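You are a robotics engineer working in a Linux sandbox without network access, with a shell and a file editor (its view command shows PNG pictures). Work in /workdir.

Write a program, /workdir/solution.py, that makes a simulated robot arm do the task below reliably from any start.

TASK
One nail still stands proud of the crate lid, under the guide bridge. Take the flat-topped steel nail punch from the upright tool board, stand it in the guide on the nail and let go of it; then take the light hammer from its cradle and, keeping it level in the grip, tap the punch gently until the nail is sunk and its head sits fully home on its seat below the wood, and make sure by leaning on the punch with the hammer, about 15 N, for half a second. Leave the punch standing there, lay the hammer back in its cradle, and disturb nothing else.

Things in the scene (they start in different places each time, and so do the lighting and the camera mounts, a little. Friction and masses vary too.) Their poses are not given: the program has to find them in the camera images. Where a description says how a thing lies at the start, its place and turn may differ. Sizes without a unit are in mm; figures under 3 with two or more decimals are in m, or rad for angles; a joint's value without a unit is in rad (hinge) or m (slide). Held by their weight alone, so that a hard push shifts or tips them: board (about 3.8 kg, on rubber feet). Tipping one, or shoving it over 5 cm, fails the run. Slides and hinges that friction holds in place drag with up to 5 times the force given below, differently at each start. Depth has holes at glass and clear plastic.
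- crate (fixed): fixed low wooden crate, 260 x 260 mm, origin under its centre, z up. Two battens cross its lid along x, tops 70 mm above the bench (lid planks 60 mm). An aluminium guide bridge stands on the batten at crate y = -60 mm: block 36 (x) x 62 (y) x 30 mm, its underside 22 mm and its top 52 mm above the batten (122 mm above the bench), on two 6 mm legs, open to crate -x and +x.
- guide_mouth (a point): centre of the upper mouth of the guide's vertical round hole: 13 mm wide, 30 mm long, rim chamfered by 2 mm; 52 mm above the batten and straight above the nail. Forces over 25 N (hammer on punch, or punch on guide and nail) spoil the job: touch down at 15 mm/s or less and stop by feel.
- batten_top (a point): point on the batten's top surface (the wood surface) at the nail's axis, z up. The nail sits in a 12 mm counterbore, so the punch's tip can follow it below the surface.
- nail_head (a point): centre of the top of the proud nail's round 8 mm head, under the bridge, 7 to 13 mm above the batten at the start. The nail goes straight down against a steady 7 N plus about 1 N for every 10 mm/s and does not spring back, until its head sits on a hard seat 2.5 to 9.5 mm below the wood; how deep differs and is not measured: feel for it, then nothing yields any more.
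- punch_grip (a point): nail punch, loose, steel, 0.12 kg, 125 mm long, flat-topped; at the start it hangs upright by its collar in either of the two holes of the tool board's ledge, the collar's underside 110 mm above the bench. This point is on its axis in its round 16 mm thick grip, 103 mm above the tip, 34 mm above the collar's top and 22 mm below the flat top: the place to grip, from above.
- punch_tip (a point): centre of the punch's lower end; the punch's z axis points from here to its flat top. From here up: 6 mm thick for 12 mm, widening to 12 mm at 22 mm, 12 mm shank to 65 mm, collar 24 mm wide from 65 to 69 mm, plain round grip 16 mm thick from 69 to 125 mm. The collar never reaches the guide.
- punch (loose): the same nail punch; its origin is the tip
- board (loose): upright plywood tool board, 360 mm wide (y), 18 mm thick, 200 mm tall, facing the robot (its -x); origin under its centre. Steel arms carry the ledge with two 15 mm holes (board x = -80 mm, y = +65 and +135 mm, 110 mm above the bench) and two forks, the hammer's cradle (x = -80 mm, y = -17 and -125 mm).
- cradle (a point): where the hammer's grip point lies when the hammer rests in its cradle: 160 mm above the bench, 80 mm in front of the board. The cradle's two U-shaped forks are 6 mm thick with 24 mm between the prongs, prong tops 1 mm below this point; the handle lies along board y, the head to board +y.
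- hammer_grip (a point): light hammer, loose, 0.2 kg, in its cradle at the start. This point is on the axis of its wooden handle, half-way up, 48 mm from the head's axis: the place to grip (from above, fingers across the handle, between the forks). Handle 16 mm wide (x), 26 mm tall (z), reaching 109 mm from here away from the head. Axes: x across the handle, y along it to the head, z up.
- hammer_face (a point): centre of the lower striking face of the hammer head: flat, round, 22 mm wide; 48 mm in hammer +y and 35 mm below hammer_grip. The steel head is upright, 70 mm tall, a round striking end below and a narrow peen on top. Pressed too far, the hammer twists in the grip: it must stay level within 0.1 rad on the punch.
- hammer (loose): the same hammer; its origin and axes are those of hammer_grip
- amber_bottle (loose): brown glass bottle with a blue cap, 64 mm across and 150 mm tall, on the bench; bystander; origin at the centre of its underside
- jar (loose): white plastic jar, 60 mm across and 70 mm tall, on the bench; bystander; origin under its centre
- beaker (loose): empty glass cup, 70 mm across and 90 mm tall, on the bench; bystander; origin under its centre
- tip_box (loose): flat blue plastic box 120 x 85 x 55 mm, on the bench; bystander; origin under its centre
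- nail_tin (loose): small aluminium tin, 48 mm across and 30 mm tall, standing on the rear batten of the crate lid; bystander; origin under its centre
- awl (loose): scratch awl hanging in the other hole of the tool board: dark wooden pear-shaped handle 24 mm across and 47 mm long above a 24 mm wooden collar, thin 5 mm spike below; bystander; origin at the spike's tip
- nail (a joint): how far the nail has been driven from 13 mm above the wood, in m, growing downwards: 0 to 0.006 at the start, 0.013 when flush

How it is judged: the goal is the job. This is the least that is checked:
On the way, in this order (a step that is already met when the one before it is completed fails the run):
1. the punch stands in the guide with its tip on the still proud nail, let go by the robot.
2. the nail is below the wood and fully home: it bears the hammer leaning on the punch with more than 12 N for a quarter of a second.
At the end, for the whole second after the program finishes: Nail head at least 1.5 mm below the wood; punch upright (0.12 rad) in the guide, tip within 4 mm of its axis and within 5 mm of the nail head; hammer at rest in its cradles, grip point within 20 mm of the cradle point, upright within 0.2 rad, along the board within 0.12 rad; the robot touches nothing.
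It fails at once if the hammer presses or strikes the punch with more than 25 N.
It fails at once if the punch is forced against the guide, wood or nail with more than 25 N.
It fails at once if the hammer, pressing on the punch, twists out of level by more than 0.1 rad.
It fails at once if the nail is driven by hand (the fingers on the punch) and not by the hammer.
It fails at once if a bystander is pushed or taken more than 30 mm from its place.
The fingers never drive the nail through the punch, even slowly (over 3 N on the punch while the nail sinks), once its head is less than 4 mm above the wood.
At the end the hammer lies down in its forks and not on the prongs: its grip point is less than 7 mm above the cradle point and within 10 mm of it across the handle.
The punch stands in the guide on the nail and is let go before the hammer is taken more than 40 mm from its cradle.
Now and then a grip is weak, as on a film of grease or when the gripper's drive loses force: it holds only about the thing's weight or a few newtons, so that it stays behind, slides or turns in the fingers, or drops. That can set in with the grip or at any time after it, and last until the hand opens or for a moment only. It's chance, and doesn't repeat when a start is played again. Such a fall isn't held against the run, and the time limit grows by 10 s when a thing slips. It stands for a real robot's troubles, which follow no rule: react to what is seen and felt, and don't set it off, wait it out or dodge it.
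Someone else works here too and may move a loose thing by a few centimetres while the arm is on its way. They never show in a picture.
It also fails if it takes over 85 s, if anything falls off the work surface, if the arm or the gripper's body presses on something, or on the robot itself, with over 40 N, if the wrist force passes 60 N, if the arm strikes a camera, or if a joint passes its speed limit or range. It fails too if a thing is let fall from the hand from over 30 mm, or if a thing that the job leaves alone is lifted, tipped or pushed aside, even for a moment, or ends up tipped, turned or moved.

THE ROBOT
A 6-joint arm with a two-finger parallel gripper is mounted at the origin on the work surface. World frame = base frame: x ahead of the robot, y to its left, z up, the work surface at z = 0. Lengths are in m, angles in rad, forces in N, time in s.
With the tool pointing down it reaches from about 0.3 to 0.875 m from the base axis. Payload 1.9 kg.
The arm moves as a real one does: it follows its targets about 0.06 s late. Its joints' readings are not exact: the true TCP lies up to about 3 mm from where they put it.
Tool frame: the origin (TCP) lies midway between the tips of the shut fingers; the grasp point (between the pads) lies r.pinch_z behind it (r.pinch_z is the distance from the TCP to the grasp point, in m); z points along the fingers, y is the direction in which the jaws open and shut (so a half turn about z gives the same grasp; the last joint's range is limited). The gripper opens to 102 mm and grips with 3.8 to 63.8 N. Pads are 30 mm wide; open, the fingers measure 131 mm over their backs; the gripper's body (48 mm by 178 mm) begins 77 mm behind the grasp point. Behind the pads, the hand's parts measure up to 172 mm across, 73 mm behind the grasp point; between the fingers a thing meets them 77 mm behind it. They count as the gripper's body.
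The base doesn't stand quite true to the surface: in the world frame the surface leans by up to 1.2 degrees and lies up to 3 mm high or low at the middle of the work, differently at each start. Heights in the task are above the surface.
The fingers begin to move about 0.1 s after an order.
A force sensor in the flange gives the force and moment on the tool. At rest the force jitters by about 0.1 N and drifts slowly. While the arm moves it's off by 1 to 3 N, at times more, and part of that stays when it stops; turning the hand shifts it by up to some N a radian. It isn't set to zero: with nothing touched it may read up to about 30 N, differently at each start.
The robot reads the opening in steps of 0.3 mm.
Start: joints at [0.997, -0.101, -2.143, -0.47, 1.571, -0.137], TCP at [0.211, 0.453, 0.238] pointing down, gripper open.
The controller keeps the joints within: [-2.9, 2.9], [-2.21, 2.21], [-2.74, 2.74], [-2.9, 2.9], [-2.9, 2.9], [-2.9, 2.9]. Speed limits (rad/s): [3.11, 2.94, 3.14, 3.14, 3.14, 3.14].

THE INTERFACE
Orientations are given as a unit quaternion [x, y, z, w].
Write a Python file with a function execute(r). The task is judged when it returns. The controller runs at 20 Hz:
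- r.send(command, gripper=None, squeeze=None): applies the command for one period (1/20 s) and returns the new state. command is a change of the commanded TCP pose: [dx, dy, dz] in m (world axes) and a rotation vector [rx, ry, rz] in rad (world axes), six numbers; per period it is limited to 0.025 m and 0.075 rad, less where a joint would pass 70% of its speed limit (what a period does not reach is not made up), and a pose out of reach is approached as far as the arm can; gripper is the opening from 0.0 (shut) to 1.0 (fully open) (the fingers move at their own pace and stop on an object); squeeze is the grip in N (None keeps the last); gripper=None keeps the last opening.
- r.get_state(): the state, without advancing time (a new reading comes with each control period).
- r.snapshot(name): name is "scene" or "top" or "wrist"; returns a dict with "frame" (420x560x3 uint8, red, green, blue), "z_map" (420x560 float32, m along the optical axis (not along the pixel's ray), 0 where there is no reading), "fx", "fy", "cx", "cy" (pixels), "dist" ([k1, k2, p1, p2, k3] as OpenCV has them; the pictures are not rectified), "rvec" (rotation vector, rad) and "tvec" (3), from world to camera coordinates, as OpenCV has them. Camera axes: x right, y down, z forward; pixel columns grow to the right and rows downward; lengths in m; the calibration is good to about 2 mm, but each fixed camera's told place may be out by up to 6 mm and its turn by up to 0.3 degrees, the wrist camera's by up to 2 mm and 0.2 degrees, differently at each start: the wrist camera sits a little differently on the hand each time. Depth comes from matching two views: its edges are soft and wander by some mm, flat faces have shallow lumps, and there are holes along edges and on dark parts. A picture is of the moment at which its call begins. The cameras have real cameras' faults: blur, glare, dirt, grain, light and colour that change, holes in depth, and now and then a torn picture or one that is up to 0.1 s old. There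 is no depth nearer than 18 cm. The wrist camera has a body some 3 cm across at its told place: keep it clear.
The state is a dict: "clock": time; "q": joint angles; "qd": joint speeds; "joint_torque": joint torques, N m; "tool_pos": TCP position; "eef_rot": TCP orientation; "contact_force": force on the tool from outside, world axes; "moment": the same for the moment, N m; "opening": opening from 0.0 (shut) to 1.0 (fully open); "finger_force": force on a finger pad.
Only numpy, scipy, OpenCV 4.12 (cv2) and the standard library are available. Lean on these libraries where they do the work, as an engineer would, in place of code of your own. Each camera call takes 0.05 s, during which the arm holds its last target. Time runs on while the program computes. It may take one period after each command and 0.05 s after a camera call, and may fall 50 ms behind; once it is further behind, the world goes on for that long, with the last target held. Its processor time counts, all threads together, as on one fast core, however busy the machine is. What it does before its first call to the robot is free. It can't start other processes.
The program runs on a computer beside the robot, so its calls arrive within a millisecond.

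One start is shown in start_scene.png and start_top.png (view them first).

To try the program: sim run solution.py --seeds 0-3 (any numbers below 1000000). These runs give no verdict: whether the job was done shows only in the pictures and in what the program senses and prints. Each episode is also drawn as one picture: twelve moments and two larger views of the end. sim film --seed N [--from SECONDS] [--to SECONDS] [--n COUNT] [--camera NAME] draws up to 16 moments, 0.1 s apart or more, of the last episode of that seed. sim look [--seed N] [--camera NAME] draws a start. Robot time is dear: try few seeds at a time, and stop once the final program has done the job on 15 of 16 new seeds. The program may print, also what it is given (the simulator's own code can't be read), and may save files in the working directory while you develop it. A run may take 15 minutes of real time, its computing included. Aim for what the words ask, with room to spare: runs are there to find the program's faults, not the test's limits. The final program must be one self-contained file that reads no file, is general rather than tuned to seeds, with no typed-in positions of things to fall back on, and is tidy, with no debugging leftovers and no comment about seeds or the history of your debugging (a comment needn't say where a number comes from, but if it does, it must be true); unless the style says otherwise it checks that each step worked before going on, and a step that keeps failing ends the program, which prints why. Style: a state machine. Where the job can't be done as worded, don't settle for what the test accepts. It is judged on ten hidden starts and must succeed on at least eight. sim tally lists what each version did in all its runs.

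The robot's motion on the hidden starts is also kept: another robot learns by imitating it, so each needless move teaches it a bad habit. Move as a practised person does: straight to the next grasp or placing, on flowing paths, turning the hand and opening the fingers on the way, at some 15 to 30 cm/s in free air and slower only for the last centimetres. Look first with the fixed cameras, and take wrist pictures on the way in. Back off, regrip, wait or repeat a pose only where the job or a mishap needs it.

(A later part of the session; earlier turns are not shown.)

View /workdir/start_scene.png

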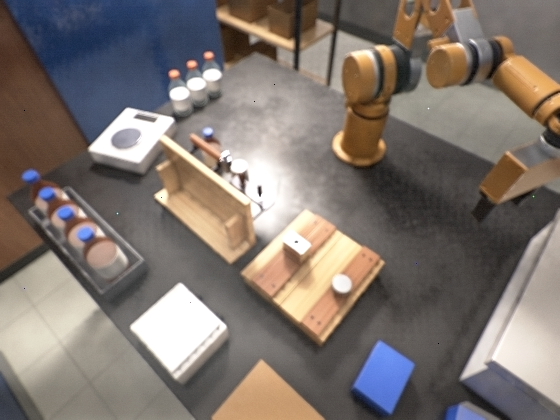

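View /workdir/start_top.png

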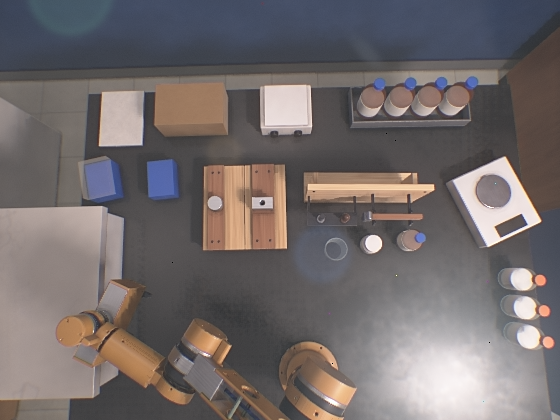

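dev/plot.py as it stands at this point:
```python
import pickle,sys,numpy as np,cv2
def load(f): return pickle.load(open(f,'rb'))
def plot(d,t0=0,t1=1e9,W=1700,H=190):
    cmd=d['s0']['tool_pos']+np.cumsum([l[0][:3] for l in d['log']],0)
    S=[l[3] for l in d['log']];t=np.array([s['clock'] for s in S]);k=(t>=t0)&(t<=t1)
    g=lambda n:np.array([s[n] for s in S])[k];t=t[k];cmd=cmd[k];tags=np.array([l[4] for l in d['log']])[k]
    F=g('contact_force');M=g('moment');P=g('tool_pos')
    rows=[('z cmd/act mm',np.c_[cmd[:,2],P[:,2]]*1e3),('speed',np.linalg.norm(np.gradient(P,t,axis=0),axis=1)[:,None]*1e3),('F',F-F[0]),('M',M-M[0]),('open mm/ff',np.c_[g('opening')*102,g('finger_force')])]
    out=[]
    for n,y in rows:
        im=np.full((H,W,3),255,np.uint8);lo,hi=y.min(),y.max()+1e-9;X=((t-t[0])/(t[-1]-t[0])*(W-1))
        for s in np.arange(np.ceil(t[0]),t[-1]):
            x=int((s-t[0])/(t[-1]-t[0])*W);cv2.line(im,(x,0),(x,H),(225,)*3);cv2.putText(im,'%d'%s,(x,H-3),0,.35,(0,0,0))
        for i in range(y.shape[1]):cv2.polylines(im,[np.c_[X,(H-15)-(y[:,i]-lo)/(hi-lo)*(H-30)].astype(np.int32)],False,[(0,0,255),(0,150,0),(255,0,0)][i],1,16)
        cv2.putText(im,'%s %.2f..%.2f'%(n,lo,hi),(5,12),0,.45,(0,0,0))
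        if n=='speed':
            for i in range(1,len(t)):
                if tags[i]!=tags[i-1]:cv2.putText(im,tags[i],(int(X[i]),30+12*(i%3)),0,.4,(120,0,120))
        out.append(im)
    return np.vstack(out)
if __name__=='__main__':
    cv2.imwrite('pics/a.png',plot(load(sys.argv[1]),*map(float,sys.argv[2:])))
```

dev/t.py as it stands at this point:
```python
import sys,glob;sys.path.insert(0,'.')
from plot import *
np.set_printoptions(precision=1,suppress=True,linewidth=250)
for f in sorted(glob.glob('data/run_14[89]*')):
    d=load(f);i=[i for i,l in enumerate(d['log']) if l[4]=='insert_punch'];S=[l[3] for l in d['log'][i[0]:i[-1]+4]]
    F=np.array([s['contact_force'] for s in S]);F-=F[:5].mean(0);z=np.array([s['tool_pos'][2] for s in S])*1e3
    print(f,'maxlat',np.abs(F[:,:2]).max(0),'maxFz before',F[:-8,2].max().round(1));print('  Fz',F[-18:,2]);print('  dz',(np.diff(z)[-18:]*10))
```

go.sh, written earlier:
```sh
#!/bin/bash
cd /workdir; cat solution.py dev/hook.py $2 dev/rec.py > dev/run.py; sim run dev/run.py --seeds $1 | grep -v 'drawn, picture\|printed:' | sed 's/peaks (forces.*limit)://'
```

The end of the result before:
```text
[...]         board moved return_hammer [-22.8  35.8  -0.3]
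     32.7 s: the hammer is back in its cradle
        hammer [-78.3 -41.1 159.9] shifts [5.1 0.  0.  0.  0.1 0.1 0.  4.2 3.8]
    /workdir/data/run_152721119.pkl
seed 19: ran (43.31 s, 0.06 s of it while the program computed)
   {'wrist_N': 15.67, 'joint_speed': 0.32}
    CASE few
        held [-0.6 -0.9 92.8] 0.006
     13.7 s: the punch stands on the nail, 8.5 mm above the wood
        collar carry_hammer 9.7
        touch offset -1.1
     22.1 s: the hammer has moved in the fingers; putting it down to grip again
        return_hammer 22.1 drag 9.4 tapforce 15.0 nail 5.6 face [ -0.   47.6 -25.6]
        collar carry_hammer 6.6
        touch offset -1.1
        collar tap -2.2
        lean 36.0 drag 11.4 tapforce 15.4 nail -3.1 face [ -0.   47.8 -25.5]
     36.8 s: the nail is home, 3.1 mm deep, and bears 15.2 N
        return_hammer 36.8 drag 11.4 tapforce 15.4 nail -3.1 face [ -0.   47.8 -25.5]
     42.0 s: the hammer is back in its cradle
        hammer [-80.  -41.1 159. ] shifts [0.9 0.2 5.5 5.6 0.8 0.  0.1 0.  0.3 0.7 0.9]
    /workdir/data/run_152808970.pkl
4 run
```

```bash
cd /workdir; cat > dev/wig.py <<'E'

_lean=Job.lean
def lean(self):
    r=_lean(self);a=self.arm;TAG[0]='wiggle';out=[]
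    for k in range(70):
        f,h=self.feel_hammer();ph=k*2*np.pi/24
        a.nudge(self.guide.rot.apply([.0004*np.cos(ph),.0004*np.sin(ph+np.pi/2*(k>35)),-np.clip(.0015*(19-f),-.01,.01)*DT]))
        if k%7==0:out.append((round(f,1),round((h-.195)*1e3,2),*a.force[:2].round(1).tolist()))
    print(np.array(out));return r
Job.lean=lean
_run=Job.run
def run(self):
    _run(self);a=self.arm;a.go(self.guide.out([0,-.05,.24]));a.run();a.follow(.2)
    for i in range(3):
        v=a.look();L=level(v,self.guide);print('top',(find_punch_top(v,L,0,0,(.18,.21))-[0,0,.195])*1e3,'collar',(_fc(v,self.guide)-.195)*1e3)
    q=L.into(v.points);print('batten',np.median(crop(q,x=(.03,.06),y=(-.02,.02),z=(.06,.08))[:,2]),'guide',np.median(crop(q,x=(-.015,.015),y=(-.03,.03),z=(.117,.127))[:,2]))
Job.run=run
E
dev/go.sh 16 dev/wig.py
cat > dev/t.py <<'E'
import sys;sys.path.insert(0,'.')
from plot import *
np.set_printoptions(precision=2,suppress=True,linewidth=200)
rows=[]
for f in('data/run_152843874.pkl','data/run_152721119.pkl'):
    d=load(f);P=[p for p in d['pics'] if p[3] in('grip_hammer','carry_hammer','return_hammer')];print([p[3] for p in P])
    P=[P[0],P[1],P[-2],P[-1]]+([P[4],P[5]] if len(P)>5 else P[:2])
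    rows.append(np.hstack([cv2.resize(p[1]['frame'][140:270,265:335,::-1],None,fx=4,fy=4,interpolation=0) for p in P]))
cv2.imwrite('pics/a.png',np.vstack(rows))
for f,t0,t1 in(('data/run_152847266.pkl',21.8,22.7),('data/run_152843874.pkl',21.9,22.8),('data/run_152808970.pkl',21.2,22.1)):
  d=load(f);cmd=d['s0']['tool_pos']+np.cumsum([l[0][:3] for l in d['log']],0);print(f)
  for l,c in zip(d['log'],cmd):
    s=l[3]
    if t0<s['clock']<t1:print('  %.2f cmd %.2f z %.2f'%(s['clock'],c[2]*1e3,s['tool_pos'][2]*1e3),s['contact_force'][2].round(1),round(s['finger_force']))
E
python3 dev/t.py
```

View /workdir/pics/a.png

```text
seed 16: ran (39.75 s)
   {'wrist_N': 20.16, 'joint_speed': 0.26}
        held [-1.  -0.4 92.3] -0.001
     13.6 s: the punch stands on the nail, 9.5 mm above the wood
        collar carry_hammer 9.2
        touch offset 0.1
        collar tap -1.6
        lean 26.05 drag 11.4 tapforce 15.4 nail -1.2 face [ -0.   47.6 -24.2]
     26.7 s: the nail is home, 1.2 mm deep, and bears 14.5 N
    [[14.5  -1.22  0.2   0.1 ]
     [19.7  -1.24 -4.   -3.  ]
     [18.8  -1.22  0.5  -1.1 ]
     [18.2  -1.28  1.5   1.  ]
     [19.8  -1.31 -3.8  -1.2 ]
     [20.3  -1.24 -2.2  -3.1 ]
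     [17.8  -1.27  0.7   0.7 ]
     [20.2  -1.22 -3.4  -2.2 ]
     [19.8  -1.21 -3.9  -3.6 ]
     [17.6  -1.25  0.9   0.6 ]]
        return_hammer 30.2 drag 11.4 tapforce 15.4 nail -1.2 face [ -0.   47.6 -24.2]
     35.9 s: the hammer is back in its cradle
        hammer [-79.4 -40.9 160. ] shifts [1.3 0.1 0.  0.1 0.5 1.1 1.1]
    top [ 1.11047149  0.55844593 -1.1413207 ] collar -1.2122277372947354
    top [ 1.06478119  0.57581294 -1.14203284] collar -1.518668122744482
    top [ 1.36441922  0.7131722  -1.19614424] collar -1.3137601730731086
    batten 0.07000401561235498 guide 0.1222270542069199
    /workdir/data/run_153442618.pkl
1 run
['grip_hammer', 'carry_hammer', 'return_hammer', 'return_hammer', 'grip_hammer', 'carry_hammer', 'return_hammer', 'return_hammer']
['grip_hammer', 'carry_hammer', 'return_hammer', 'return_hammer']
data/run_152847266.pkl
  21.90 cmd 225.85 z 226.27 -5.9 63
  21.95 cmd 225.20 z 226.22 -6.9 63
  22.00 cmd 224.55 z 226.05 -6.7 63
  22.05 cmd 223.90 z 225.63 -6.4 63
  22.10 cmd 223.25 z 224.88 -6.5 63
  22.15 cmd 222.60 z 224.01 -6.0 63
  22.20 cmd 221.95 z 223.88 -1.5 63
  22.25 cmd 221.30 z 223.83 0.7 63
  22.30 cmd 220.65 z 223.75 3.2 63
  22.35 cmd 220.05 z 223.69 4.8 63
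  22.40 cmd 219.59 z 222.29 -3.7 4
  22.45 cmd 221.75 z 220.64 -5.7 4
  22.50 cmd 223.43 z 220.28 -5.0 4
  22.55 cmd 224.39 z 221.05 -6.3 4
data/run_152843874.pkl
  21.95 cmd 233.63 z 235.07 6.2 4
  22.00 cmd 232.98 z 234.43 6.0 4
  22.05 cmd 232.33 z 233.77 5.8 4
  22.10 cmd 231.68 z 233.13 6.0 4
  22.15 cmd 231.03 z 232.47 6.1 4
  22.20 cmd 230.38 z 231.81 6.3 4
  22.25 cmd 229.73 z 231.18 6.5 4
  22.30 cmd 229.08 z 230.61 7.8 4
  22.35 cmd 228.43 z 230.28 7.8 4
  22.40 cmd 227.78 z 229.79 7.5 4
  22.45 cmd 227.13 z 229.12 7.5 4
  22.50 cmd 226.48 z 228.36 7.3 4
  22.55 cmd 228.25 z 227.61 6.0 4
  22.60 cmd 229.63 z 227.61 6.1 4
  22.65 cmd 230.42 z 228.08 4.8 4
data/run_152808970.pkl
  21.25 cmd 229.20 z 230.58 10.2 22
  21.30 cmd 228.55 z 230.39 10.5 22
  21.35 cmd 227.90 z 229.88 10.8 22
  21.40 cmd 227.25 z 229.07 11.2 22
  21.45 cmd 226.60 z 228.18 10.7 22
  21.50 cmd 225.95 z 227.90 16.0 22
  21.55 cmd 225.30 z 227.89 17.2 22
  21.60 cmd 224.65 z 227.75 19.0 22
  21.65 cmd 224.00 z 227.44 19.8 22
  21.70 cmd 223.36 z 227.01 20.1 22
  21.75 cmd 222.76 z 226.53 20.7 22
  21.80 cmd 222.22 z 226.00 20.8 22
  21.85 cmd 221.70 z 225.48 21.1 22
  21.90 cmd 224.46 z 225.08 20.6 22
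  21.95 cmd 226.61 z 225.23 15.8 22
  22.00 cmd 227.83 z 225.70 10.6 22
```

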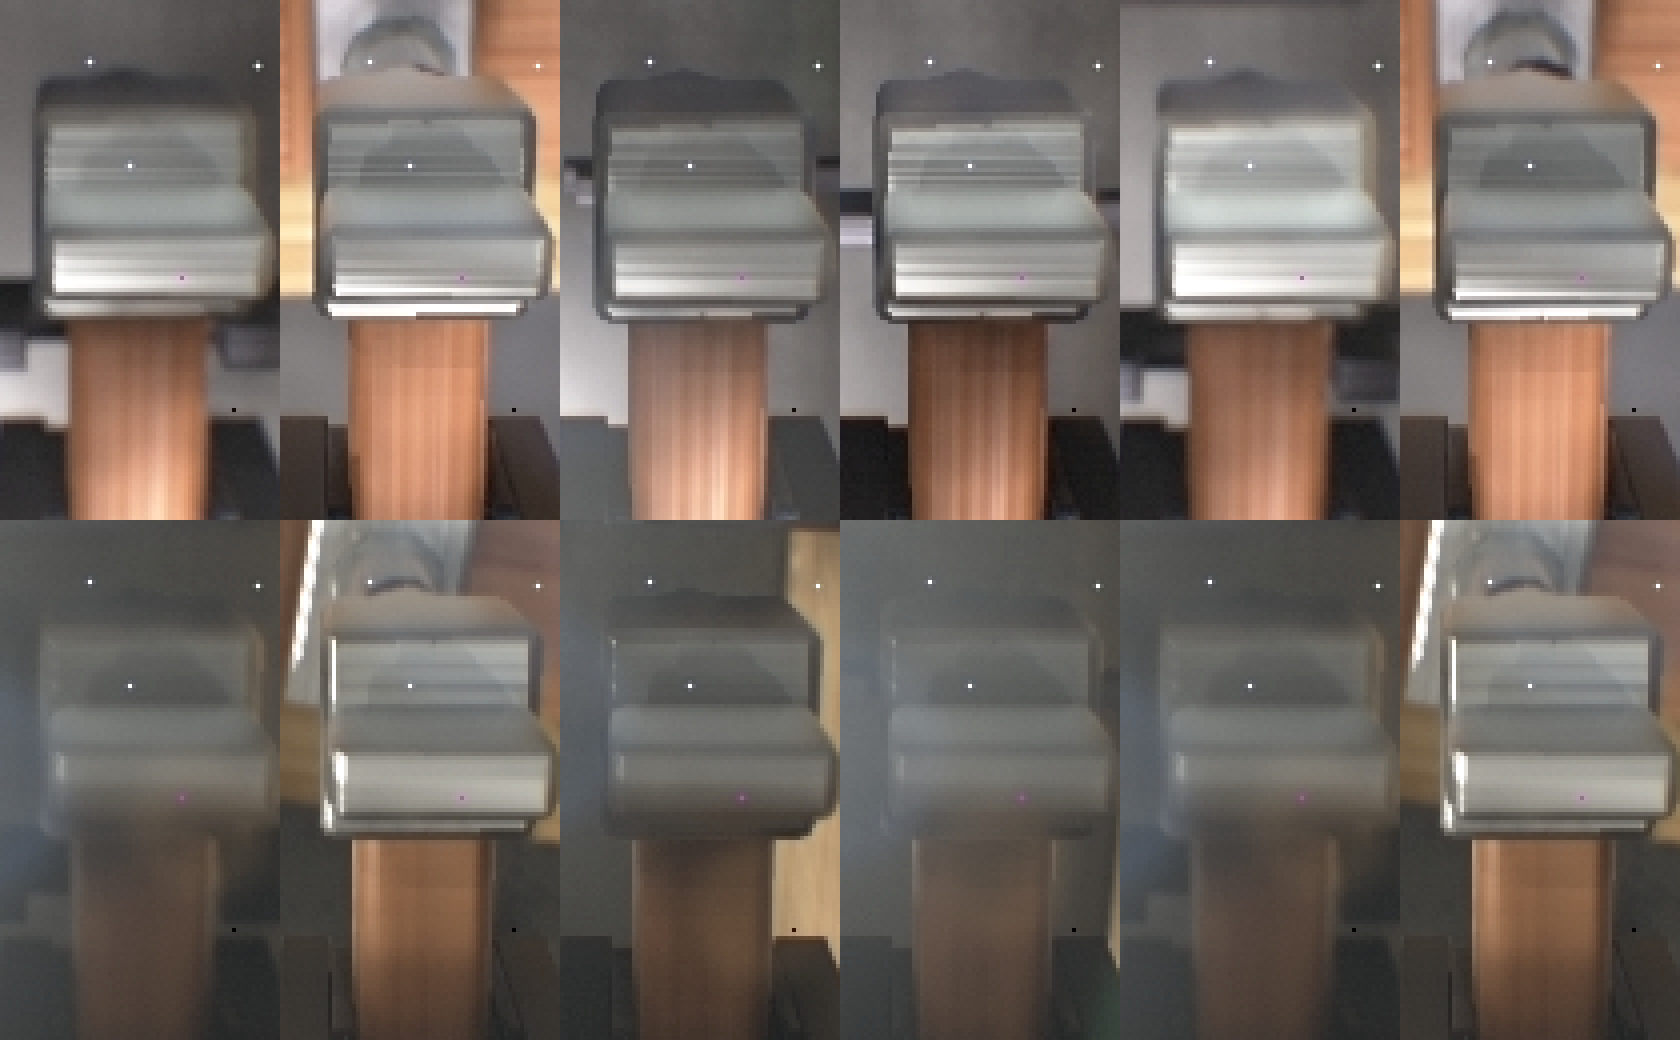

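```bash
cd /workdir; cat > dev/hand.py <<'E'

def release_punch(self):
    a=self.arm;a.squeeze=63;G=self.guide
    H=lambda:(G.into(a.tool.out(self.held_punch[0]))-[0,0,.07])*1e3
    def push(F,n):
        tr=[]
        for k in range(n):
            f=a.force@G.up;a.nudge(G.rot.apply([*self.give_way(),-np.clip(.002*(F-f),-.01,.012)*DT]));tr.append((H()[2],f))
        print('push',F,H().round(2),a.force.round(1));return np.array(tr)
    tr=push(18,55);print(tr[::3].round(1).tolist())
    for yaw in(.4,-.8):
        a.go(a.goal.pos+.008*G.up,speed=.03);a.run();a.go(a.goal.pos,Rot.from_rotvec(yaw*G.up)*a.goal.rot);a.run();a.follow(.1);a.tare();push(18,28)
    push(24,12)
    a.go(a.goal.pos+.085*G.up,speed=.08);a.run()
    ax=G.rot.apply([0,1,0])
    a.go(G.out([0,-.069,.262]),G.facing_like(self.board).rot*HAND_DOWN);a.run();a.follow(.2);TAG[0]='hole';a.look();a.look()
    return None
Job.release_punch=release_punch
E
dev/go.sh 16,14 dev/hand.py
```

```text
seed 16: stopped at 22.91 s: the force at the wrist passed 60 N (22.91 s)
   {'wrist_N': 63.1, 'joint_speed': 0.32}
        held [-1.  -0.4 92.3] -0.001
    push 18 [ 1.09 -0.29 -1.51] [ 0.1 -0.4 17.4]
    [[9.3, 4.0], [9.2, 8.4], [8.3, 14.0], [7.6, 12.6], [6.6, 13.1], [5.2, 13.7], [4.0, 13.8], [2.7, 13.5], [1.3, 13.6], [-0.0, 13.3], [-1.4, 13.4], [-1.5, 19.1], [-1.5, 18.1], [-1.5, 15.8], [-1.5, 16.9], [-1.5, 19.1], [-1.5, 19.2], [-1.5, 17.5], [-1.5, 17.4]]
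    push 18 [ 0.78 -1.09 -1.6 ] [-6.8 -1.3 24.3]
    push 18 [-0.11 -1.4  -1.7 ] [-6.  -1.8 21.3]
    push 24 [ 0.18 -1.34 -1.8 ] [-6.8 -1.2 25.9]
seed 14: stopped at 22.30 s: the force at the wrist passed 60 N (22.3 s)
   {'wrist_N': 62.75, 'joint_speed': 0.32}
        held [-1.  -0.3 92.2] 0.005
    push 18 [ 1.   -0.55 -1.95] [-0.2  0.3 18.1]
    [[8.5, 4.6], [8.3, 10.5], [7.5, 13.3], [6.8, 12.6], [5.4, 13.8], [4.1, 13.9], [2.9, 13.7], [1.7, 13.6], [0.4, 13.7], [-0.9, 13.8], [-1.9, 13.6], [-2.0, 20.9], [-1.9, 14.7], [-1.9, 15.9], [-2.0, 19.3], [-1.9, 19.0], [-1.9, 17.5], [-1.9, 17.6], [-1.9, 17.8]]
    push 18 [ 0.2  -0.57 -2.  ] [-7.  -0.9 23.2]
    push 18 [-0.28 -1.31 -2.13] [-7.6 -0.5 25.8]
    push 24 [-0.04 -1.28 -2.24] [-8.6 -0.9 31.8]
2 run
```

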